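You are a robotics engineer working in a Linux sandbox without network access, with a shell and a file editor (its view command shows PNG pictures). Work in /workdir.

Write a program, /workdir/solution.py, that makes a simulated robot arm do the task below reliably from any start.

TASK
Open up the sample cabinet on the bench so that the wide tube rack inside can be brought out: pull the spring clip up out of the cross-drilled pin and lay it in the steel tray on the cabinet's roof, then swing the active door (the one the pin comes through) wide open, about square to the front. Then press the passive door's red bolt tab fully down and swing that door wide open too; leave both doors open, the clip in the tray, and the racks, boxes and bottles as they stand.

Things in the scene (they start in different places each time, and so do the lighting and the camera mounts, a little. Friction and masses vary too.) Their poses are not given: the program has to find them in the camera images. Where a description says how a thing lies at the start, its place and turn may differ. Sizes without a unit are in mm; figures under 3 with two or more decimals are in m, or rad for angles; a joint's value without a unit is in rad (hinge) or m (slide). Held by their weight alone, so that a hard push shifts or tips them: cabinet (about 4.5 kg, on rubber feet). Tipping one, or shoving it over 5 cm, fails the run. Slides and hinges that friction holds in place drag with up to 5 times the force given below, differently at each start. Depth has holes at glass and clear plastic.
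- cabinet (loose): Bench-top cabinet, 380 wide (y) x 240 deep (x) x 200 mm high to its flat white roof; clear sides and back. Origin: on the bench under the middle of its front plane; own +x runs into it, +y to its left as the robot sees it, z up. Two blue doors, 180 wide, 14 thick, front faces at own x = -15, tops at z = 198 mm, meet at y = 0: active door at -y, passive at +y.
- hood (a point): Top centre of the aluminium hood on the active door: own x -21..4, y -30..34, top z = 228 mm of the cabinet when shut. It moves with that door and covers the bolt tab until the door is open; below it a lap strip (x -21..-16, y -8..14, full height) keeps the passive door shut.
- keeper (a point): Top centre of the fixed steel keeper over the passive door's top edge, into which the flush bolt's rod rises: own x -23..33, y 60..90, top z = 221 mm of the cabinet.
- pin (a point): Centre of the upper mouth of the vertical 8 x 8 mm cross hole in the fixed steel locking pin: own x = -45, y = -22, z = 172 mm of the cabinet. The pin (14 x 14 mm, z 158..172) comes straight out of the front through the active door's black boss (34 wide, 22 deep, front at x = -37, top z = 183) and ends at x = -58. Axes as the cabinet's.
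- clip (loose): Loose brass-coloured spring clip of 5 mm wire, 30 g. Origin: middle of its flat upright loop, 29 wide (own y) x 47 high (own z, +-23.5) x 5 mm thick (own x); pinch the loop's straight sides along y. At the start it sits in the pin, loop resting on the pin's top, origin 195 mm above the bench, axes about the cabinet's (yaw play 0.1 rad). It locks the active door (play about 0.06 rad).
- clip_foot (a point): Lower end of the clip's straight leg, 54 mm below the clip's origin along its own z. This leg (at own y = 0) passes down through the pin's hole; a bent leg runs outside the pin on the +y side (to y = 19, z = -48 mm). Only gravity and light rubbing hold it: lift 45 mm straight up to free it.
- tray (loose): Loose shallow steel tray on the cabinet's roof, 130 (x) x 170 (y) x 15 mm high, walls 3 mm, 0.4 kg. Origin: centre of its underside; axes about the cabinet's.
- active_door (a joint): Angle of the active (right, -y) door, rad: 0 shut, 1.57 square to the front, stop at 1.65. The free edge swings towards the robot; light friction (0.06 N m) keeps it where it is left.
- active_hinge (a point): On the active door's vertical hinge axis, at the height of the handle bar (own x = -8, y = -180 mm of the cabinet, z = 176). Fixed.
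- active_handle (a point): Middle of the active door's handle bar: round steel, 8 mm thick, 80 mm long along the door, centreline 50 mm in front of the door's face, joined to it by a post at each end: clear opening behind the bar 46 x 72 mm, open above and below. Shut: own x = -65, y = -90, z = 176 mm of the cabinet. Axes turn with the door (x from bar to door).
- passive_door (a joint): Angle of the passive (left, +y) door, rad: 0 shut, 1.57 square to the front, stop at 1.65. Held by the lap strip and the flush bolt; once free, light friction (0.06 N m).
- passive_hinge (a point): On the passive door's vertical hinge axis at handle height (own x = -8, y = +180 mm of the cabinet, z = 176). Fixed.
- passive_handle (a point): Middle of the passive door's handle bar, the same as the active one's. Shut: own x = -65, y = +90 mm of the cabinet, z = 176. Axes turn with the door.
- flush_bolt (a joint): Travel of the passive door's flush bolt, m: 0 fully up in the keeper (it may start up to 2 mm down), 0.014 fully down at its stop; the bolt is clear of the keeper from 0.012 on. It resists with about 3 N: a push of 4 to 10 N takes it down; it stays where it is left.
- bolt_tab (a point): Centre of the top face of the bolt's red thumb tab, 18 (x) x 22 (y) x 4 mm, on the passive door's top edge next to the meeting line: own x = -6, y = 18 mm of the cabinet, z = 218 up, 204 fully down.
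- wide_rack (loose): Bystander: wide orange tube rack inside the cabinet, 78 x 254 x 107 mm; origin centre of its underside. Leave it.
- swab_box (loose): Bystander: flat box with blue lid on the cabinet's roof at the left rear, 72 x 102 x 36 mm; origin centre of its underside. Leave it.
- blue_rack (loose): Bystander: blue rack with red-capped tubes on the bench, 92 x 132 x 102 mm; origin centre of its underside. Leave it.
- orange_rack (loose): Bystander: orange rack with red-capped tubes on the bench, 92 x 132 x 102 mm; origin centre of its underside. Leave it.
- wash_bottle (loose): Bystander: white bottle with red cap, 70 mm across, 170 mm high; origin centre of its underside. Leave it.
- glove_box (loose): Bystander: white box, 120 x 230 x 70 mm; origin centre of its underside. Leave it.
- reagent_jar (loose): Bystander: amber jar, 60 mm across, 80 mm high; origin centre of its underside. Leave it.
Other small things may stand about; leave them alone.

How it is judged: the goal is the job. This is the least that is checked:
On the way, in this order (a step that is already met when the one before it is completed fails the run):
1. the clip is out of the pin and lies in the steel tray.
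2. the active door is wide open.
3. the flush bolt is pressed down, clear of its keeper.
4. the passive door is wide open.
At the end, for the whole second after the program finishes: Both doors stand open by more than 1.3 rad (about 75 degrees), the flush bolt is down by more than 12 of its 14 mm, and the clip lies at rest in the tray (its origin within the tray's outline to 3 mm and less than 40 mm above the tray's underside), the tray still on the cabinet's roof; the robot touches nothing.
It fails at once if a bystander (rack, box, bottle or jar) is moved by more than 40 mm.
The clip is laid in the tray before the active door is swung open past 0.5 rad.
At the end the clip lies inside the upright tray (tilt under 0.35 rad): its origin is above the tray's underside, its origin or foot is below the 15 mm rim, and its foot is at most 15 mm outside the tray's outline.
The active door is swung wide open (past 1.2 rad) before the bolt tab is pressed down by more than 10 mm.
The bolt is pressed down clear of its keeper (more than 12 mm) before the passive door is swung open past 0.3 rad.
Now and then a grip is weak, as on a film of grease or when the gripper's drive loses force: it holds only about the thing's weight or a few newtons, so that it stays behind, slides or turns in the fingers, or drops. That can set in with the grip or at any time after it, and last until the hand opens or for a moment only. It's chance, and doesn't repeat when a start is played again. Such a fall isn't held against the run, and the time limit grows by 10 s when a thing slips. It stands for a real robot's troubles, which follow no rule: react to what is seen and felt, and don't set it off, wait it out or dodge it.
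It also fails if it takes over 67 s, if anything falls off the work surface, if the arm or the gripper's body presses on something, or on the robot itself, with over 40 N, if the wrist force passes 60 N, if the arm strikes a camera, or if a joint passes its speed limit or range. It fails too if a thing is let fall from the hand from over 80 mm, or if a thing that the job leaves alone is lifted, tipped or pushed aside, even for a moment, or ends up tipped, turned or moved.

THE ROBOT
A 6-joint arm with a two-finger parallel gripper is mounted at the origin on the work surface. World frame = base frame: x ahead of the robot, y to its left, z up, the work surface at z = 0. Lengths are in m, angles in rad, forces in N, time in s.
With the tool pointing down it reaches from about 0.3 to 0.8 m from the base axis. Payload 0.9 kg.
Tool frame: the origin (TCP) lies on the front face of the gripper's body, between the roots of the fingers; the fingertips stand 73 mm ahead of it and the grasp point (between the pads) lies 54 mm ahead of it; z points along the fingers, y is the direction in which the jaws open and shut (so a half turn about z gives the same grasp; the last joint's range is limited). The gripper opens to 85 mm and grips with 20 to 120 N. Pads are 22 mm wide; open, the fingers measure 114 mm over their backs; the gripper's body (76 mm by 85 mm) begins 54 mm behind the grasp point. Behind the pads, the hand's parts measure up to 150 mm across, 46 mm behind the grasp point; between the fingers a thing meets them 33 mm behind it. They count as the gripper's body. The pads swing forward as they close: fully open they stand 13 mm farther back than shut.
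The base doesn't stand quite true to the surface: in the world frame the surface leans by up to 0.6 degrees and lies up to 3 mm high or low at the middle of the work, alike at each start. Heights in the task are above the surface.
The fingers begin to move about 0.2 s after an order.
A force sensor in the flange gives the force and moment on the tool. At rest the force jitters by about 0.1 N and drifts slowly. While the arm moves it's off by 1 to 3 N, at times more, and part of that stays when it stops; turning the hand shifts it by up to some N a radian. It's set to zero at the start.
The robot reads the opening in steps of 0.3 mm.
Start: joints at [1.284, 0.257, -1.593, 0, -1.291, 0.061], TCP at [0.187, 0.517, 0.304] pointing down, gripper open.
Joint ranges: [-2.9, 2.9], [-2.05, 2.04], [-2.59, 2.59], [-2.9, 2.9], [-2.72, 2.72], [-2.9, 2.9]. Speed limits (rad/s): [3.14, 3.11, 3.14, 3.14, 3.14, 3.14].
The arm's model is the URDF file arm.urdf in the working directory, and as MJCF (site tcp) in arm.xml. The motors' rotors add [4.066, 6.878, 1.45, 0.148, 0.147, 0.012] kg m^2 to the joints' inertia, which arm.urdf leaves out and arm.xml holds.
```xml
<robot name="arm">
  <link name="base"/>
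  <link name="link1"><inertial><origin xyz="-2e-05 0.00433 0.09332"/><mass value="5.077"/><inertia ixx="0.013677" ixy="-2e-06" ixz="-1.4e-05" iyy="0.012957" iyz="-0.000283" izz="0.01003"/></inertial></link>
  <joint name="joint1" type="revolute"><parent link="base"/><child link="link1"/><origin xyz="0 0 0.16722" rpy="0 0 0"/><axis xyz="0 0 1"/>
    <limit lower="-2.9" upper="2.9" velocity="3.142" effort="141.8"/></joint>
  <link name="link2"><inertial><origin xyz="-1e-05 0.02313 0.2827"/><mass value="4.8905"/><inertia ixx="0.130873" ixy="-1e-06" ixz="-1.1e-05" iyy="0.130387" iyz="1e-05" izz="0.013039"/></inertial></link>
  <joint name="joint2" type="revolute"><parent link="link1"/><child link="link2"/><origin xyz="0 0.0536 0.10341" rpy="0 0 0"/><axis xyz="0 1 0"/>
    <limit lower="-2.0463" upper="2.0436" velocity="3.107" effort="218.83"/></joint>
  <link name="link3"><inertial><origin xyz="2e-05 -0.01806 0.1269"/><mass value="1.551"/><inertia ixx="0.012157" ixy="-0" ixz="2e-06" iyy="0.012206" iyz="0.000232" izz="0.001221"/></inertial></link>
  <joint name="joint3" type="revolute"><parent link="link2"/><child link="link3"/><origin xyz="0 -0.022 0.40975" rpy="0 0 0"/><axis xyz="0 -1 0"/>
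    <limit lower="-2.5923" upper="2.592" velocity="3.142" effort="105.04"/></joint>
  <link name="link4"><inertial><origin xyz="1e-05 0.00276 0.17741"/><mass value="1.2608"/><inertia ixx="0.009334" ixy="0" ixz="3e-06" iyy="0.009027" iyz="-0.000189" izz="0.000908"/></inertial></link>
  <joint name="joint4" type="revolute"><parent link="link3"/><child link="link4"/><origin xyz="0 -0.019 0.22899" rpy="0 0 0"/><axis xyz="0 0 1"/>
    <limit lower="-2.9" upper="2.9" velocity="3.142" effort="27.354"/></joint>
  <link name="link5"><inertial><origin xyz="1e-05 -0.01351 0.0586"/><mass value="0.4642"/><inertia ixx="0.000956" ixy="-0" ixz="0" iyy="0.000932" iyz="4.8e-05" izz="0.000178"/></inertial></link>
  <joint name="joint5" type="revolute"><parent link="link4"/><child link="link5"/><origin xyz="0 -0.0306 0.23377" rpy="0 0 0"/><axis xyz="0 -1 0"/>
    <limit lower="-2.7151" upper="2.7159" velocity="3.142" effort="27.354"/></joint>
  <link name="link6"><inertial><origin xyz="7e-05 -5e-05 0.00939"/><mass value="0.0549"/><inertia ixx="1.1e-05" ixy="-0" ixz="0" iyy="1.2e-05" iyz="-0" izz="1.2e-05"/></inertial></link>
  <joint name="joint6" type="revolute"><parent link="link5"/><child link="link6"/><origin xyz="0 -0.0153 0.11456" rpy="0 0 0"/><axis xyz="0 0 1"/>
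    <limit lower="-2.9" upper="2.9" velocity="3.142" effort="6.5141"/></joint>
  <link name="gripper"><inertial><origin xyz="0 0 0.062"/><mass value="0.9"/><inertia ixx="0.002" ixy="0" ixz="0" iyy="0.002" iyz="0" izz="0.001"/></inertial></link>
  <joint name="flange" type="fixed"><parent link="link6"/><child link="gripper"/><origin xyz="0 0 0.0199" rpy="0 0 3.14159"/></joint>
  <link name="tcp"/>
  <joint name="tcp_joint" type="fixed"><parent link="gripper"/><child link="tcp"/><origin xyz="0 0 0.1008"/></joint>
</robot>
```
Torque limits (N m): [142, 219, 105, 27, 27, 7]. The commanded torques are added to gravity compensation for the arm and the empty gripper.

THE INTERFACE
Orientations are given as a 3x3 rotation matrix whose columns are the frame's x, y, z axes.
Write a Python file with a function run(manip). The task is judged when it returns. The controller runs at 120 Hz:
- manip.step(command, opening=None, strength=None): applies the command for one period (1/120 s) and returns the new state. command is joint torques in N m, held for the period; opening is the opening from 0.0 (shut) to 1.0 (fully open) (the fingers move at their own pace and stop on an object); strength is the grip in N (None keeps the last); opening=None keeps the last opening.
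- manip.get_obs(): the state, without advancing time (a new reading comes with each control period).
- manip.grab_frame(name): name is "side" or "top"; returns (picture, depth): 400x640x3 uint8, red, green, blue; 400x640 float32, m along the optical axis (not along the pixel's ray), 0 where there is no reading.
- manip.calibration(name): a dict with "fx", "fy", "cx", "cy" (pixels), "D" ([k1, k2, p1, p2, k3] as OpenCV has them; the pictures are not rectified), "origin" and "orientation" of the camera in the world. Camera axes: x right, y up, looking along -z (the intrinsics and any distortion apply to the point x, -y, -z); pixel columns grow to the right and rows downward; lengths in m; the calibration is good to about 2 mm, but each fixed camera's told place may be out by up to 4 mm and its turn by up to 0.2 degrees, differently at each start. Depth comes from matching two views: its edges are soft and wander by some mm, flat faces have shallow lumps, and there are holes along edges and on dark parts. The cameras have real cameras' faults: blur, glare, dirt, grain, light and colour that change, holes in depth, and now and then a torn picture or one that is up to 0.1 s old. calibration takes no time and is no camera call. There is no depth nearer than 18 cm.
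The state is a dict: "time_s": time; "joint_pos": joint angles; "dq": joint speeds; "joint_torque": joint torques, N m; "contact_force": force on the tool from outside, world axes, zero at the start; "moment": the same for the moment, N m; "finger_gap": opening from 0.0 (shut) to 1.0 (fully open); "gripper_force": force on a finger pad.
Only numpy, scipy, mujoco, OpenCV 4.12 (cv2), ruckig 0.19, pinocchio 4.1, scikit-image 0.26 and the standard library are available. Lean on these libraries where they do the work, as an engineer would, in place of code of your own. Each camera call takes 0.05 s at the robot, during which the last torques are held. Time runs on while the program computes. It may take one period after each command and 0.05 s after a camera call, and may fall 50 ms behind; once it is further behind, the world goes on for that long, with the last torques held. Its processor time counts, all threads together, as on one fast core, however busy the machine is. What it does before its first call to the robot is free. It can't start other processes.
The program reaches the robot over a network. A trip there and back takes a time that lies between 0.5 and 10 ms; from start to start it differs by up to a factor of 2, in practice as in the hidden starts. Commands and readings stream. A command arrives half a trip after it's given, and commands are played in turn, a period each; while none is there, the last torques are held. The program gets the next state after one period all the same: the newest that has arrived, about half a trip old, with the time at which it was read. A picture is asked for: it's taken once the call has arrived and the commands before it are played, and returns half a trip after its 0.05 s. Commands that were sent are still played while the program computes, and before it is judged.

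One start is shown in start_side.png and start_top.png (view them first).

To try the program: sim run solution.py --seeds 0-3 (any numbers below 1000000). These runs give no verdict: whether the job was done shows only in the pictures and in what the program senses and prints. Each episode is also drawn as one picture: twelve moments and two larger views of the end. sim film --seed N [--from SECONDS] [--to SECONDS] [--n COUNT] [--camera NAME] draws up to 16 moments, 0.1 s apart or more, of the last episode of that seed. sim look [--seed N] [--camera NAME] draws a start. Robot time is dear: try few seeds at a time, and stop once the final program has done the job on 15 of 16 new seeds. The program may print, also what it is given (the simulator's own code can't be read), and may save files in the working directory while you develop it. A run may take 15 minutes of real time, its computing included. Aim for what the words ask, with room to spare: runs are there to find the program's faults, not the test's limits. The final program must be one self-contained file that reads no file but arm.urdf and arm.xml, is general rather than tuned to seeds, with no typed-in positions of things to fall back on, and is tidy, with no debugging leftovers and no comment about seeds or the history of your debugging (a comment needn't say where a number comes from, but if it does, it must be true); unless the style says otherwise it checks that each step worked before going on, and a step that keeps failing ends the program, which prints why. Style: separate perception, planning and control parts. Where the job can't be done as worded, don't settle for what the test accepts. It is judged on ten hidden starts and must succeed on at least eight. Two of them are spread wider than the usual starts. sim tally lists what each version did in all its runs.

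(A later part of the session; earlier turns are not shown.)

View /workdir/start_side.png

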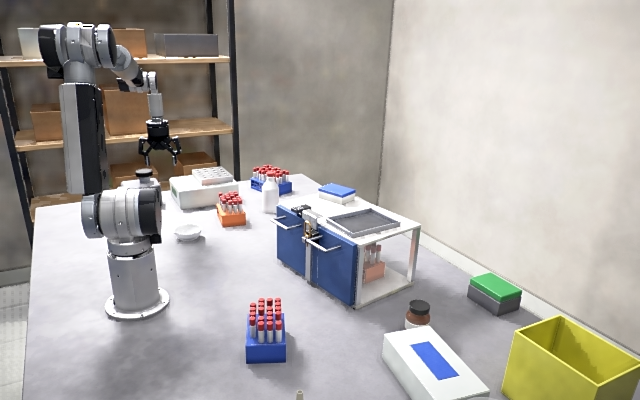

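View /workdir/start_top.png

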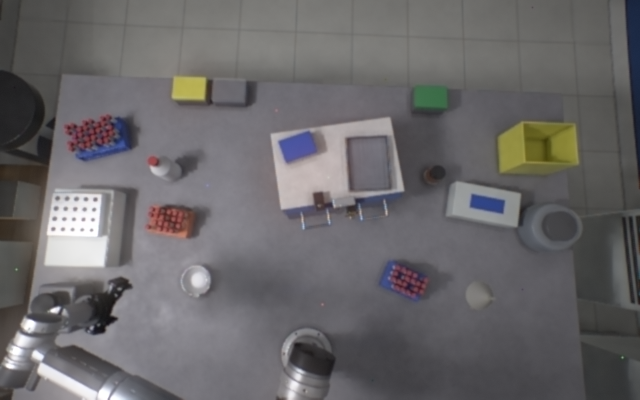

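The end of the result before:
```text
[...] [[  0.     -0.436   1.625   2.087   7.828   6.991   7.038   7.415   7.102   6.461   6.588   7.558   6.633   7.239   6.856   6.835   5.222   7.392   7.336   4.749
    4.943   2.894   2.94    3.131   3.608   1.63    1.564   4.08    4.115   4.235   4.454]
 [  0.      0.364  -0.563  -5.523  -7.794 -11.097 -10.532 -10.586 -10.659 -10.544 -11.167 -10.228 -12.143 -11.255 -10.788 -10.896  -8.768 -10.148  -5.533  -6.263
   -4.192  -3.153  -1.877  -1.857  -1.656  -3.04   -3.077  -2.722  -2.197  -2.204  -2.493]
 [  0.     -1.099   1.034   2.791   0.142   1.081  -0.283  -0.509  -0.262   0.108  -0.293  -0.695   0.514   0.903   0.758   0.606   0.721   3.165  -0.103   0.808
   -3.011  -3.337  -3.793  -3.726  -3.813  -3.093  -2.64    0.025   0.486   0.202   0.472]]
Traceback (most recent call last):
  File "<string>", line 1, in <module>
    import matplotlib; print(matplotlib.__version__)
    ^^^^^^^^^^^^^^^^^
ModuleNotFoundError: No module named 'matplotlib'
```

```bash
cd /workdir; cat > dev/idb.py <<'E'
import numpy as np,pickle,glob,mujoco
np.set_printoptions(precision=3,suppress=True,linewidth=170)
for f in glob.glob('data/id_*'):
    L=pickle.load(open(f,'rb'));g=lambda k:np.array([l[k] for l in L])
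    t,q,dq,tau,r,jt=map(g,('time_s','joint_pos','dq','tau','r','joint_torque'))
    for j in (0,1,3,5):
        a=np.diff(tau[:,j]);b=np.diff(jt[:,j])
        A=np.stack([np.roll(a,k) for k in range(5)],1)
        v=np.diff(q[:,j],prepend=q[0,j])*120
        B=np.stack([np.roll(v,k) for k in range(-1,4)],1)
        print(j,np.linalg.lstsq(A,b,rcond=None)[0],np.linalg.lstsq(B[5:-5],dq[5:-5,j],rcond=None)[0])
    print(q[-30:].std(0)*1e3,dq[-30:].std(0)*1e3, (q[-1]-q[-30])*1e3)
    print(g('contact_force')[228:456:4].T)
E
python dev/idb.py
```

View /workdir/pics/film_8_1.png

```text
0 [-0.     0.938  0.017 -0.006 -0.006] [ 0.473  0.461 -0.031  0.275 -0.18 ]
1 [ 0.007  0.96   0.018  0.008 -0.   ] [ 0.591  0.278  0.14   0.015 -0.025]
3 [ 0.042  0.908  0.011 -0.009 -0.034] [ 0.149  1.054 -0.002 -0.283  0.077]
5 [ 0.078  0.957  0.305 -0.075 -0.528] [ 0.18   1.004 -0.227  0.019 -0.022]
[0.001 0.002 0.002 0.002 0.002 0.002] [1.35  1.703 1.295 1.556 1.566 1.341] [-0.003 -0.003 -0.001 -0.    -0.002 -0.003]
[[ -9.496  -9.674  -9.792  -9.718  -9.58   -9.99   -9.774 -10.296  -9.906  -9.747  -9.121  -9.455  -9.543 -10.096  -9.332  -9.367 -10.43   -9.838  -9.425 -10.36
   -9.41  -10.215  -9.49   -9.74   -9.6   -10.201 -10.409  -9.917  -9.473  -9.323 -10.445 -10.385 -10.515 -10.381  -8.669  -9.951  -9.896 -10.014  -9.451  -8.738
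   -8.947  -9.251  -9.586  -9.708  -9.769  -9.651  -9.786  -9.588  -9.633  -9.71   -9.644  -9.572  -9.5    -9.663  -9.597  -9.723  -9.716]
 [  0.393   0.284   0.438   0.398   0.605   0.486   0.551   0.781   0.758   0.667   0.652   0.746   1.112   0.635   1.02    0.561   0.09    0.077   1.501   1.659
    1.029   1.633   1.043   0.705  -0.07    0.299   0.797   0.699   0.684   1.272   1.038   0.496   0.571   0.087   0.395   0.599   0.525   0.765   0.666   0.508
    0.669   0.584   0.321   0.517   0.594   0.594   0.671   0.64    0.849   0.748   0.678   0.761   0.776   0.838   0.658   0.666   0.767]
 [ -5.156  -5.296  -5.088  -5.093  -5.071  -5.247  -5.144  -5.31   -5.703  -5.944  -5.467  -4.539  -4.879  -4.268  -4.205  -3.345  -4.106  -4.393  -4.337  -4.016
   -5.06   -3.935  -3.355  -2.79   -3.101  -3.454  -3.237  -2.93   -3.443  -3.877  -3.862  -3.043  -3.412  -3.903  -3.568  -3.602  -3.941  -3.126  -3.66   -4.006
   -4.023  -3.955  -3.552  -3.659  -3.355  -3.13   -3.29   -3.266  -3.418  -3.282  -3.529  -3.514  -3.305  -3.367  -3.341  -3.326  -3.506]]
0 [ 0.004  0.936  0.019 -0.008 -0.007] [ 0.415  0.454  0.225  0.01  -0.104]
1 [0.007 0.958 0.019 0.007 0.001] [ 0.471  0.397  0.214  0.007 -0.089]
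3 [ 0.037  0.921  0.039 -0.076 -0.001] [ 0.239  0.824  0.08  -0.116 -0.032]
5 [ 0.35   1.106 -0.487 -0.248  0.013] [ 0.157  1.069 -0.239 -0.066  0.032]
[0.001 0.002 0.002 0.001 0.002 0.001] [1.634 1.339 0.989 1.553 1.541 1.265] [ 0.001  0.003 -0.001  0.001 -0.004 -0.001]
[[  7.25    7.232   7.226   7.102   7.378   7.206   6.859   6.785   6.715   6.396   6.401   6.17    6.136   6.87    6.325   6.671   7.056   7.026   6.588   4.744
    7.364   6.644   7.199   6.92    6.68    7.659   8.051   7.804   7.342   7.023   7.767   7.658   7.584   6.633   7.815   7.816   7.938   7.142   6.967   6.873
    7.402   7.376   7.082   7.05    6.823   6.824   6.837   6.67    6.856   6.852   6.779   6.646   6.624   6.836   6.722   6.782   6.727]
 [-10.441 -10.545 -10.627 -10.659 -10.325 -10.824 -10.613 -10.437 -10.405 -10.527 -10.248 -10.522  -9.99   -9.995 -11.017 -10.729 -10.575 -10.502 -11.167 -11.219
  -11.227 -11.779 -11.32  -10.808 -10.357 -10.458  -9.466 -11.161 -10.437 -11.931 -11.557 -10.221 -10.392 -12.143 -11.548 -10.429 -10.154 -11.29  -11.269 -11.507
  -11.447 -11.074 -11.061 -10.969 -11.269 -10.975 -10.914 -10.807 -10.788 -10.742 -10.921 -10.864 -10.916 -10.921 -10.858 -10.87  -10.915]
 [ -0.401  -0.352  -0.367  -0.262  -0.37   -0.69   -0.337  -0.523  -0.84   -0.364  -0.292   0.538   0.476   0.419  -0.059  -0.146   0.171   0.803  -0.293   1.087
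    1.048   0.056   0.304   0.068  -0.799  -1.15   -0.76   -0.75    0.515   0.547   0.726   0.43    1.096   0.514   1.01    0.295   0.545  -0.126  -0.361   0.256
    0.279   0.994   0.505   0.554   0.797   0.742   0.68    0.631   0.758   0.753   0.836   0.745   0.613   0.711   0.759   0.717   0.798]]
```

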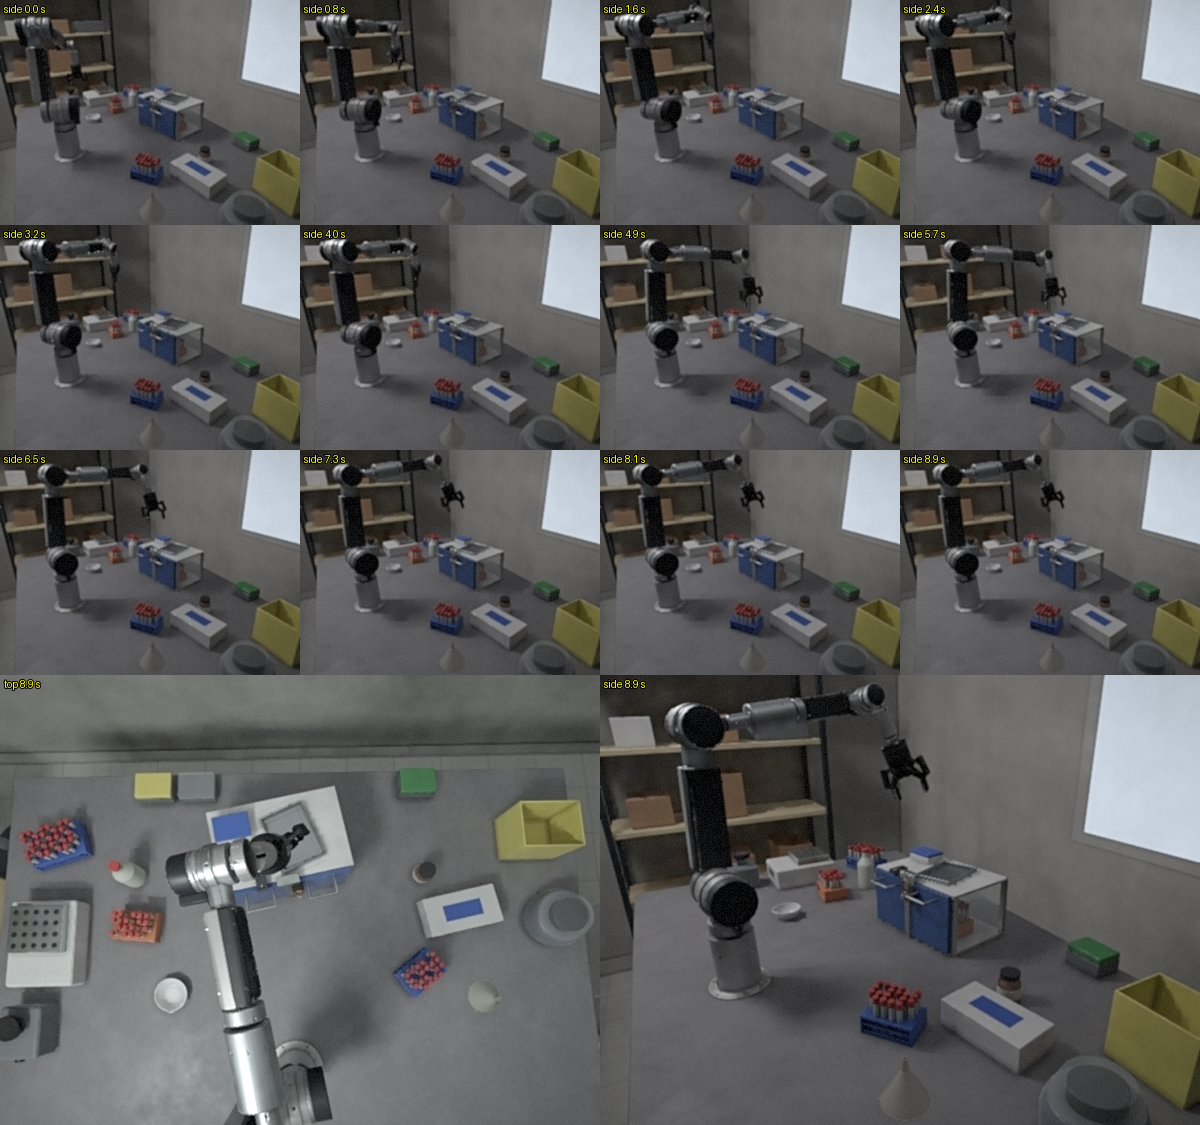

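```bash
cd /workdir; cat > solution.py <<'E'
"""Open the sample cabinet: clip into the tray, active door, flush bolt, passive door.

Parts: perception (pictures to poses), planning (poses to joint paths), control (joint paths
to torques) and the job, which runs the steps and checks each. Units are m, rad, N and s.
Poses are 4x4 matrices. A hand pose is the tool frame moved out to the shut fingertips.
"""
from dataclasses import dataclass

import cv2
import mujoco
import numpy as np
import ruckig
from scipy import ndimage
from scipy.interpolate import CubicSpline
from scipy.optimize import least_squares
from scipy.spatial.transform import Rotation

cv2.setNumThreads(1)


class StepFailed(Exception):
    """A step cannot be completed; the message says why."""


# ---------------------------------------------------------------------------------------------
# Shapes of things (places on the cabinet are in its own frame)
# ---------------------------------------------------------------------------------------------

CABINET_DEPTH, CABINET_WIDTH, ROOF_Z = 0.240, 0.380, 0.200
DOOR_FACE_X, DOOR_WIDTH = -0.015, 0.180
HINGE_X, HINGE_Y = -0.008, 0.180
HANDLE_X, HANDLE_Y, HANDLE_Z, HANDLE_THICKNESS = -0.065, 0.090, 0.176, 0.008
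KEEPER_X, KEEPER_Y, KEEPER_TOP = (-0.023, 0.033), (0.060, 0.090), 0.221
HOOD_TOP = 0.228
TAB_UP, BOLT_TRAVEL = np.array([-0.006, 0.018, 0.218]), 0.014
CLIP_IN_PIN = np.array([-0.045, -0.022, 0.195])
CLIP_WIDTH, CLIP_LOOP, CLIP_LEG, CLIP_WIRE = 0.029, 0.047, 0.054, 0.005
TRAY_SIZE, TRAY_RIM, TRAY_WALL = np.array([0.130, 0.170]), 0.015, 0.003

FINGER_LENGTH, FULL_OPENING, PAD_WIDTH, FINGERTIP_THICKNESS = 0.073, 0.085, 0.022, 0.008


def pose(position=(0, 0, 0), **turns):
    """Pose at a position, turned about its own axes in the order given, e.g. z=0.1, y=0.2."""
    result = np.eye(4)
    result[:3, 3] = position
    if turns:
        result[:3, :3] = Rotation.from_euler("".join(turns).upper(), list(turns.values())).as_matrix()
    return result


def apply(frame, points):
    """Points given in a frame, expressed in that frame's parent."""
    return np.asarray(points) @ frame[:3, :3].T + frame[:3, 3]


def within(frame, points):
    """Points given in a frame's parent, expressed in that frame."""
    return (np.asarray(points) - frame[:3, 3]) @ frame[:3, :3]


@dataclass(frozen=True)
class Door:
    name: str
    side: int  # sign of the hinge's y

    def swing(self, angle):
        """The motion, in the cabinet's frame, that takes the shut door to an angle."""
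        hinge = np.array([HINGE_X, self.side * HINGE_Y, 0])
        return pose(hinge, z=-self.side * angle) @ pose(-hinge)


ACTIVE, PASSIVE = Door("active", -1), Door("passive", 1)


# ---------------------------------------------------------------------------------------------
# Perception
# ---------------------------------------------------------------------------------------------

class Camera:
    def __init__(self, manip, name):
        self.manip, self.name = manip, name
        told = manip.calibration(name)
        self.matrix = np.array([[told["fx"], 0, told["cx"]], [0, told["fy"], told["cy"]], [0, 0, 1]])
        self.distortion = np.asarray(told["D"], float)
        self.frame = pose(told["origin"])
        self.frame[:3, :3] = np.asarray(told["orientation"]) * [1, -1, -1]
        pixels = np.dstack(np.meshgrid(np.arange(640.0), np.arange(400.0)))
        flat = cv2.undistortPoints(pixels.reshape(-1, 1, 2), self.matrix, self.distortion)
        self.rays = np.dstack([flat.reshape(pixels.shape), np.ones(pixels.shape[:2])]) @ self.frame[:3, :3].T

    def project(self, points):
        """Pixel columns and rows of world points."""
        local = within(self.frame, points)
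        x, y = local[..., 0] / local[..., 2], local[..., 1] / local[..., 2]
        k1, k2, p1, p2, k3 = self.distortion
        r2 = x * x + y * y
        scale = 1 + r2 * (k1 + r2 * (k2 + r2 * k3)) + 2 * (p1 * y + p2 * x)
        (fx, _, cx), (_, fy, cy) = self.matrix[:2]
        return np.float32(fx * (x * scale + p2 * r2) + cx), np.float32(fy * (y * scale + p1 * r2) + cy)

    def view(self):
        """Three frames merged, which drops a torn one and lessens grain and holes."""
        (a, b, c), depths = zip(*(self.manip.grab_frame(self.name) for _ in range(3)))
        colour = np.maximum(np.minimum(a, b), np.minimum(np.maximum(a, b), c))
        readings = np.count_nonzero(depths, axis=0)
        depth = np.where(readings >= 2, np.sum(depths, axis=0) / np.maximum(readings, 1), np.nan)
        return View(self, np.float32(colour), np.float32(depth))


@dataclass
class View:
    camera: Camera
    colour: np.ndarray
    depth: np.ndarray

    def points(self):
        """World point of each pixel, NaN where there is no depth."""
        return self.camera.frame[:3, 3] + self.camera.rays * self.depth[..., None]

    def sample(self, image, points):
        """Values of an image of this view at a 2-D array of world points."""
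        return cv2.remap(np.float32(image), *self.camera.project(points), cv2.INTER_LINEAR,
                         borderMode=cv2.BORDER_REPLICATE)


def level_grid(x_range, y_range, z, cell):
    x, y = np.meshgrid(np.arange(*x_range, cell), np.arange(*y_range, cell), indexing="ij")
    return np.dstack([x, y, np.full_like(x, z)])


def find_cabinet(top):
    """Cabinet pose: the roof-sized patch at roof height in depth, refined on colour edges."""
    points = top.points()
    level = np.uint8(abs(points[..., 2] - ROOF_Z - 0.015) < 0.035)
    level = cv2.morphologyEx(level, cv2.MORPH_CLOSE, np.ones((3, 3)))
    level = cv2.morphologyEx(np.uint8(ndimage.binary_fill_holes(level)), cv2.MORPH_OPEN,
                             cv2.getStructuringElement(cv2.MORPH_ELLIPSE, (25, 25)))
    count, labels = cv2.connectedComponents(level)
    for label in range(1, count):
        patch = points[(labels == label) & (points[..., 2] > ROOF_Z - 0.02)]
        if len(patch) < 1000:
            continue
        corners = cv2.boxPoints(cv2.minAreaRect(np.float32(patch[:, :2])))
        short, long = sorted(np.diff(corners[:3], axis=0), key=np.linalg.norm)
        size = np.linalg.norm([short, long], axis=1)
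        if np.all(abs(size - [CABINET_DEPTH - DOOR_FACE_X, CABINET_WIDTH]) < 0.04):
            centre = corners.mean(axis=0)
            inward = short / size[0] * np.sign(short @ centre)
            origin = centre - inward * (CABINET_DEPTH + DOOR_FACE_X) / 2
            cabinet = pose([*origin, np.percentile(patch[:, 2], 30) - ROOF_Z],
                           z=np.arctan2(inward[1], inward[0]))
            for search in (0.014, 0.007):
                cabinet = fit_roof_edges(top, cabinet, search)
            return cabinet
    raise StepFailed("the cabinet is not in sight")


def fit_roof_edges(top, cabinet, search):
    """Shift and turn the cabinet so that its outline lies where the white of the roof ends."""
    half = CABINET_WIDTH / 2
    corners = np.array([[0, -half, ROOF_Z], [CABINET_DEPTH, -half, ROOF_Z],
                        [CABINET_DEPTH, half, ROOF_Z], [0, half, ROOF_Z]])
    spots = np.vstack([np.linspace(a, b, 44)[2:-2] for a, b in zip(corners, np.roll(corners, -1, axis=0))])
    outward = np.repeat([[0, -1, 0], [1, 0, 0], [0, 1, 0], [-1, 0, 0]], len(spots) // 4, axis=0)
    steps = np.arange(-search - 0.006, search + 0.006, 0.0005)
    red = top.sample(top.colour[..., 0], apply(cabinet, spots[:, None] + outward[:, None] * steps[:, None]))
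    fall = -ndimage.gaussian_filter1d(red, 4, axis=1, order=1) * (abs(steps) < search)
    found = steps[fall.argmax(axis=1)]
    effect = np.c_[outward[:, :2], np.cross(spots, outward)[:, 2], np.ones(len(spots))]
    x, y, turn, _bloom = least_squares(lambda p: effect @ p - found, np.zeros(4), jac=lambda p: effect.copy(),
                                       loss="cauchy", f_scale=search / 8).x
    return cabinet @ pose([x, y, 0], z=turn)


def find_tray(top, cabinet):
    """Tray pose in the cabinet's frame: its rim is a ridge in depth and an edge in colour."""
    cell, reach = 0.003, 0.111
    grid = level_grid((-0.06, CABINET_DEPTH + 0.06), (-0.25, 0.25), ROOF_Z + TRAY_RIM / 2, cell)
    world = apply(cabinet, grid)
    height = np.nan_to_num(top.sample(top.points()[..., 2] - cabinet[2, 3] - ROOF_Z, world))
    free = ndimage.binary_erosion(abs(height) < TRAY_RIM, iterations=3)
    height = np.clip(height, -0.003, 0.010)
    ridge = ndimage.gaussian_filter(height, 1) - ndimage.gaussian_filter(height, 3)
    edge = ndimage.gaussian_gradient_magnitude(top.sample(top.colour.mean(axis=2), world), 1)
    evidence = np.float32(sum(np.clip((cue - cue[free].mean()) / cue[free].std(), -3, 3) * free
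                              for cue in (ridge, edge)))
    patch = level_grid((-reach, reach + cell / 2), (-reach, reach + cell / 2), 0, cell)
    best, tray = 0.0, None
    for turn in np.arange(0, np.pi, 0.05):
        outside = (abs(within(pose(z=turn), patch)[..., :2]) - (TRAY_SIZE - TRAY_WALL) / 2).max(axis=2)
        rim = np.float32(np.exp(-0.5 * (outside / cell) ** 2))
        _, score, _, (column, row) = cv2.minMaxLoc(cv2.matchTemplate(evidence, rim / rim.sum(), cv2.TM_CCORR))
        if score > best:
            middle = len(patch) // 2
            best, tray = score, pose([*grid[row + middle, column + middle, :2], ROOF_Z], z=turn)
    print("tray score", best)  #DBG
    if best < 0.8:
        raise StepFailed("the tray is not in sight on the cabinet's roof")
    return tray


def measure_door(views, cabinet, door):
    """Door angle: the one at which most depth points lie on the door's leaf."""
    points = np.vstack([within(cabinet, view.points()).reshape(-1, 3) for view in views])
    out, across = HINGE_X - points[:, 0], HINGE_Y - door.side * points[:, 1]
    radius = np.hypot(out, across)
    near = (radius > 0.04) & (radius < DOOR_WIDTH) & (out > 0) & (abs(points[:, 2] - 0.16) < 0.045)
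    angles = np.arange(0, 1.75, 0.02)
    off = radius[near] * (np.arctan2(out[near], across[near]) - angles[:, None])
    return angles[np.exp(-(off / 0.010) ** 4).sum(axis=1).argmax()]

#CLIPFIND

# ---------------------------------------------------------------------------------------------
# Planning
# ---------------------------------------------------------------------------------------------

TRAVEL_Z = 0.265        # fingertip height that clears everything on the cabinet
HANDLE_LEAN = 0.35      # keeps the knuckles off the keeper and the hood
LAY_LEAN = 1.0          # brings the clip near to lying before it is let go
DOOR_OPEN = 1.55
JOINT_SPEED = np.array([1.8, 1.5, 1.8, 2.2, 2.2, 2.4])
JOINT_ACCELERATION = np.array([5.0, 5.0, 6.0, 9.0, 9.0, 12.0])
HAND_ACCELERATION = 1.8


class Model:
    """The arm's kinematics, and its dynamics without gravity."""

    def __init__(self):
        self.model = mujoco.MjModel.from_xml_path("arm.xml")
        self.model.opt.gravity[:] = 0
        self.model.site("tcp").pos[2] += FINGER_LENGTH
        self.data = mujoco.MjData(self.model)
        self.site = self.data.site("tcp")

    def hand(self, joints):
        self.data.qpos[:] = joints
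        mujoco.mj_kinematics(self.model, self.data)
        result = pose(self.site.xpos)
        result[:3, :3] = self.site.xmat.reshape(3, 3)
        return result

    def joints(self, hand, guess):
        """Joint angles near a guess that give a hand pose."""
        joints, jacobian = guess.copy(), np.zeros((6, 6))
        low, high = self.model.jnt_range.T
        for _ in range(40):
            now = self.hand(joints)
            error = np.r_[hand[:3, 3] - now[:3, 3], cv2.Rodrigues(hand[:3, :3] @ now[:3, :3].T)[0].ravel()]
            if abs(error).max() < 2e-6 and np.all((joints > low + 0.04) & (joints < high - 0.04)):
                return joints
            mujoco.mj_comPos(self.model, self.data)
            mujoco.mj_jacSite(self.model, self.data, jacobian[:3], jacobian[3:], self.site.id)
            change = np.linalg.solve(jacobian.T @ jacobian + 1e-6 * np.eye(6), jacobian.T @ error)
            joints += change / max(1, abs(change).max() / 0.3)
        raise StepFailed(f"the hand cannot reach {np.round(hand[:3, 3], 3)}")

    def torque(self, joints, speeds, accelerations):
        self.data.qpos[:], self.data.qvel[:], self.data.qacc[:] = joints, speeds, accelerations
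        mujoco.mj_inverse(self.model, self.data)
        return self.data.qfrc_inverse.copy()


class Trajectory:
    """A jerk-limited run, from rest to rest, through evenly spaced joint positions."""

    def __init__(self, model, knots, speed):
        shares = np.linspace(0, 1, len(knots))
        self.spline = CubicSpline(shares, knots)
        places = np.array([model.hand(knot)[:3, 3] for knot in knots])
        length = np.linalg.norm(np.diff(places, axis=0), axis=1).sum()
        rates = np.r_[abs(self.spline(shares, 1)).max(axis=0), length] + 1e-4
        wish = ruckig.InputParameter(1)
        wish.current_position, wish.target_position = [0.0], [1.0]
        wish.max_velocity = [min(np.r_[JOINT_SPEED, speed] / rates)]
        wish.max_acceleration = [min(np.r_[JOINT_ACCELERATION, HAND_ACCELERATION] / rates)]
        wish.max_jerk = [wish.max_acceleration[0] / 0.1]
        self.timing = ruckig.Trajectory(1)
        ruckig.Ruckig(1).calculate(wish, self.timing)
        self.duration = self.timing.duration

    def at(self, time):
        """Joint positions, speeds and accelerations."""
        (share,), (rate,), (gain,) = self.timing.at_time(min(time, self.duration))
        slope = self.spline(share, 1)
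        return self.spline(share), slope * rate, slope * gain + self.spline(share, 2) * rate ** 2


def line(start, end):
    """Poses after start up to end, on a straight line and turning evenly."""
    turn = Rotation.from_matrix(end[:3, :3] @ start[:3, :3].T).as_rotvec()
    shift = end[:3, 3] - start[:3, 3]
    count = 3 + int(np.linalg.norm(shift) / 0.04 + np.linalg.norm(turn) / 0.2)
    poses = []
    for share in np.arange(1, count + 1) / count:
        poses.append(pose(start[:3, 3] + share * shift))
        poses[-1][:3, :3] = cv2.Rodrigues(share * turn)[0] @ start[:3, :3]
    return poses


def downward(position, turn=0.0):
    """Hand pose pointing down; with no turn the jaws shut along y."""
    return pose(position, z=turn, x=np.pi)


def backed_off(hand, distance):
    return hand @ pose([0, 0, -distance])


def raised(hand, distance):
    return pose([0, 0, distance]) @ hand


def handle_grasp(cabinet, door, angle):
    """Hand pose with the pads on either side of a door's bar, leaning away from the door."""
    bar = pose([HANDLE_X, door.side * HANDLE_Y, HANDLE_Z], y=-HANDLE_LEAN)
    return cabinet @ door.swing(angle) @ bar @ downward([0, 0, -0.012], door.side * np.pi / 2)


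def laying_pose(cabinet, tray):
    """Hand pose that rests the upright-held clip's foot in the tray, so that it comes to lie
    in the middle. The hand leans to the right, away from the swab box."""
    foot = tray[:3, 3] + [0, (CLIP_LEG + CLIP_LOOP / 2) / 2, TRAY_WALL + CLIP_WIRE / 2]
    return cabinet @ pose(foot, x=LAY_LEAN) @ downward([0, 0, CLIP_LEG], -np.pi / 2)


# ---------------------------------------------------------------------------------------------
# Control
# ---------------------------------------------------------------------------------------------

PERIOD = 1 / 120
BANDWIDTH = np.array([30.0, 30.0, 30.0, 34.0, 34.0, 38.0])
DRY_FRICTION = np.array([5.0, 9.8, 4.36, 0.97, 0.93, 0.21])       # fitted to free-space moves
VISCOUS_FRICTION = np.array([5.2, 7.75, 2.05, 0.44, 0.32, 0.185])


class Arm:
    """Computed-torque servo with friction feed-forward, force-guarded moves and the gripper."""

    def __init__(self, manip, model):
        self.manip, self.model = manip, model
        self.state = manip.get_obs()
        self.target = np.array(self.state["joint_pos"])
        self.force = np.array(self.state["contact_force"])
        self.integral = np.zeros(6)
        self.opening, self.strength = 1.0, 40.0

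    @property
    def hand(self):
        return self.model.hand(self.state["joint_pos"])

    @property
    def goal(self):
        return self.model.hand(self.target)

    @property
    def gap(self):
        return self.state["finger_gap"] * FULL_OPENING

    def _send(self, torque):
        self.state = self.manip.step(torque, self.opening, self.strength)
        self.force = self.force + 0.35 * (self.state["contact_force"] - self.force)

    def _servo(self, joints, speeds=np.zeros(6), accelerations=np.zeros(6)):
        self.target = joints
        error = joints - self.state["joint_pos"]
        self.integral = np.clip(self.integral * (1 - PERIOD) + 4 * PERIOD * error, -0.001, 0.001)
        wanted = (accelerations + BANDWIDTH ** 2 * (error + self.integral)
                  + 1.4 * BANDWIDTH * (speeds - self.state["dq"]))
        friction = 0.9 * DRY_FRICTION * np.tanh((speeds + 10 * error) / 0.008) + VISCOUS_FRICTION * speeds
        self._send(self.model.torque(self.state["joint_pos"], speeds, wanted) + friction)

    def hold(self, seconds):
        for _ in range(round(seconds / PERIOD)):
            self._servo(self.target)

    def rest(self):
        """Leave the arm to gravity compensation and friction, which is safe while not stepping."""
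        self.hold(0.05)
        self._send(np.zeros(6))

    def run(self, knots, speed=0.6, stop=None):
        """Run through joint positions. Returns False, halting where it is, if stop() comes true."""
        trajectory = Trajectory(self.model, knots, speed)
        for time in np.arange(0, trajectory.duration + PERIOD, PERIOD):
            self._servo(*trajectory.at(time))
            if stop and stop():
                self.target = np.array(self.state["joint_pos"])
                return False
        return True

    def follow(self, poses, speed=0.6, stop=None):
        knots = [self.target]
        for hand in poses:
            knots.append(self.model.joints(hand, knots[-1]))
        return self.run(knots, speed, stop)

    def move(self, hand, speed=0.6, stop=None):
        return self.follow(line(self.goal, hand), speed, stop)

    def force_over(self, limit, against=None):
        """Stop test: the force has changed from now by over a limit (against a direction, if given)."""
        zero = self.force
        if against is None:
            return lambda: np.linalg.norm(self.force - zero) > limit
        return lambda: (zero - self.force) @ against > limit

    def touch(self, direction, reach, force=4.5, speed=0.022):
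        """Creep along a direction; returns the fingertip position at contact, or None."""
        self.hold(0.08)
        if self.move(pose(direction * reach) @ self.goal, speed, self.force_over(force, direction)):
            return None
        return self.hand[:3, 3]

    def set_gap(self, gap, strength=None):
        self.opening, self.strength = gap / FULL_OPENING, strength or self.strength

    def grip(self, gap, strength=None):
        """Order a gap, wait until the fingers are there or stand still, and return their gap."""
        self.set_gap(gap, strength)
        gaps = []
        while abs(self.gap - gap) > 0.002 and len(gaps) < 180:
            self._servo(self.target)
            gaps.append(self.gap)
            if len(gaps) > 42 and np.ptp(gaps[-12:]) < 0.0004:
                break
        return self.gap


# ---------------------------------------------------------------------------------------------
# The job
# ---------------------------------------------------------------------------------------------
#JOB
E
cat > dev/off.py <<'E'
import sys,pickle,time,numpy as np,cv2
sys.path.insert(0,'.')
from solution import *
class Fake:
    def __init__(s,d): s.d=d;s.i=0
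    def calibration(s,n): return s.d['cal'][n]
    def grab_frame(s,n): s.i+=1;return s.d[n][s.i%len(s.d[n])]
if __name__=='__main__':
  out=[];M=Model()
  for s in range(6):
    f=Fake(pickle.load(open(f'data/s{s}.pkl','rb')));c=Camera(f,'top');t=time.time();v=c.view();t1=time.time();cab=find_cabinet(v);t2=time.time();tr=find_tray(v,cab)
    print(s,cab[:3,3],np.arctan2(cab[1,0],cab[0,0]),tr[:3,3],t1-t,t2-t1,time.time()-t2,measure_door([v],cab,ACTIVE))
    g=level_grid((-.1,.3),(-.25,.25),.2,.001);im=np.uint8(v.sample(v.colour,apply(cab,g)))[...,::-1].copy()
    cv2.rectangle(im,(60,100),(440,340),(0,0,255));p=apply(tr,np.array([[1,1,0],[1,-1,0],[-1,-1,0],[-1,1,0]])*[.065,.085,0])
    cv2.polylines(im,[np.int32((p[:,1::-1]+[.25,.1])*1000)],True,(0,255,0));out.append(im[::-1,::-1])
    q=np.array([1.284,.257,-1.593,0,-1.291,.061])
    for h in [cab@downward([-.045,-.022,.32]),laying_pose(cab,tr),handle_grasp(cab,ACTIVE,0),handle_grasp(cab,ACTIVE,1.55),cab@downward(TAB_UP),handle_grasp(cab,PASSIVE,0),handle_grasp(cab,PASSIVE,1.55)]:
        for p in line(M.hand(q),h): q=M.joints(p,q)
        print('   ',q.round(2))
  cv2.imwrite('pics/a.png',np.vstack([np.hstack(out[:3]),np.hstack(out[3:])]))
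E
python dev/off.py
```

View /workdir/pics/a.png

```text
tray score 2.9681615829467773
0 [0.51689916 0.05893625 0.00162614] -0.21397181342541247 [ 0.114 -0.064  0.2  ] 0.004197359085083008 0.04801607131958008 0.0964972972869873 0.08
    [ 0.17  0.02 -1.66  0.   -1.46  0.38]
    [-0.45  0.56 -1.42  0.96 -1.54  1.11]
    [ 0.12 -0.18 -2.26 -0.17 -0.74  2.01]
    [-0.55  0.05 -1.99  0.35 -1.23 -0.46]
    [ 0.21  0.2  -1.69  0.   -1.25  0.43]
    [ 0.53  0.02 -2.09 -0.33 -0.8  -0.62]
    [ 0.75  0.53 -1.44 -0.2  -1.47  0.99]
tray score 2.8619327545166016
1 [0.55606834 0.01525559 0.00266053] 0.1965156896097089 [ 0.117 -0.04   0.2  ] 0.0031266212463378906 0.023570775985717773 0.08817315101623535 0.08
    [ 0.04  0.13 -1.54  0.   -1.47 -0.16]
    [-0.32  0.92 -0.82  0.88 -1.89  1.12]
    [-0.17  0.04 -2.01  0.18 -0.77  1.09]
    [-0.52  0.49 -1.45  0.27 -1.44 -0.76]
    [ 0.12  0.26 -1.61  0.   -1.27 -0.08]
    [ 0.27 -0.06 -2.14 -0.04 -0.72 -1.47]
    [ 0.76  0.24 -1.84 -0.31 -1.26  0.66]
tray score 3.0102009773254395
2 [ 0.48622256 -0.12351855  0.00315799] -0.17995888886658917 [ 0.126 -0.052  0.2  ] 0.0034906864166259766 0.023851394653320312 0.09038734436035156 0.08
    [-0.23 -0.01 -1.68  0.   -1.46 -0.05]
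    [-0.67  0.76 -1.09  0.87 -1.8   1.06]
    [-0.44 -0.13 -2.18  0.13 -0.76  1.23]
    [-0.87  0.32 -1.68  0.28 -1.38 -0.76]
    [-0.15  0.13 -1.76  0.   -1.25  0.03]
    [ 0.08 -0.18 -2.25 -0.13 -0.74 -1.23]
    [ 0.53  0.22 -1.86 -0.28 -1.3   0.8 ]
tray score 2.618419885635376
3 [ 0.51372389 -0.01210322  0.00322705] 0.03668431105424704 [ 0.132 -0.049  0.2  ] 0.0030434131622314453 0.021244525909423828 0.08524012565612793 0.08
    [-0.01  0.02 -1.65  0.   -1.47 -0.04]
    [-0.43  0.8  -1.03  0.88 -1.8   1.09]
    [-0.21 -0.1  -2.16  0.12 -0.75  1.25]
    [-0.64  0.33 -1.66  0.28 -1.38 -0.74]
    [ 0.08  0.16 -1.73  0.   -1.25  0.04]
    [ 0.3  -0.14 -2.22 -0.13 -0.73 -1.22]
    [ 0.74  0.25 -1.83 -0.28 -1.31  0.79]
tray score 2.808547019958496
4 [ 0.56521248 -0.03639162 -0.00490946] -0.18753447823849057 [ 0.141 -0.067  0.2  ] 0.003196239471435547 0.02153754234313965 0.08536672592163086 0.08
    [-0.03  0.14 -1.54  0.   -1.46  0.16]
    [-0.53  0.85 -0.95  0.93 -1.72  1.19]
    [-0.15 -0.02 -2.11 -0.02 -0.7   1.61]
    [-0.65  0.3  -1.72  0.33 -1.3  -0.56]
    [ 0.03  0.3  -1.58  0.   -1.26  0.22]
    [ 0.27  0.06 -2.06 -0.23 -0.72 -0.96]
    [ 0.59  0.48 -1.53 -0.26 -1.39  0.83]
tray score 3.1371781826019287
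5 [ 0.56325962  0.14812088 -0.00136239] -0.09816946821634111 [ 0.123 -0.058  0.2  ] 0.002627134323120117 0.019849061965942383 0.08302879333496094 0.08
    [ 0.31  0.17 -1.5   0.   -1.47  0.41]
    [-0.26  0.68 -1.24  0.98 -1.52  1.2 ]
    [ 0.27 -0.02 -2.12 -0.19 -0.72  2.06]
    [-0.33  0.14 -1.9   0.37 -1.2  -0.36]
    [ 0.35  0.35 -1.51  0.   -1.28  0.44]
    [ 0.62  0.18 -1.92 -0.32 -0.8  -0.65]
    [ 0.83  0.68 -1.22 -0.21 -1.53  0.95]
```

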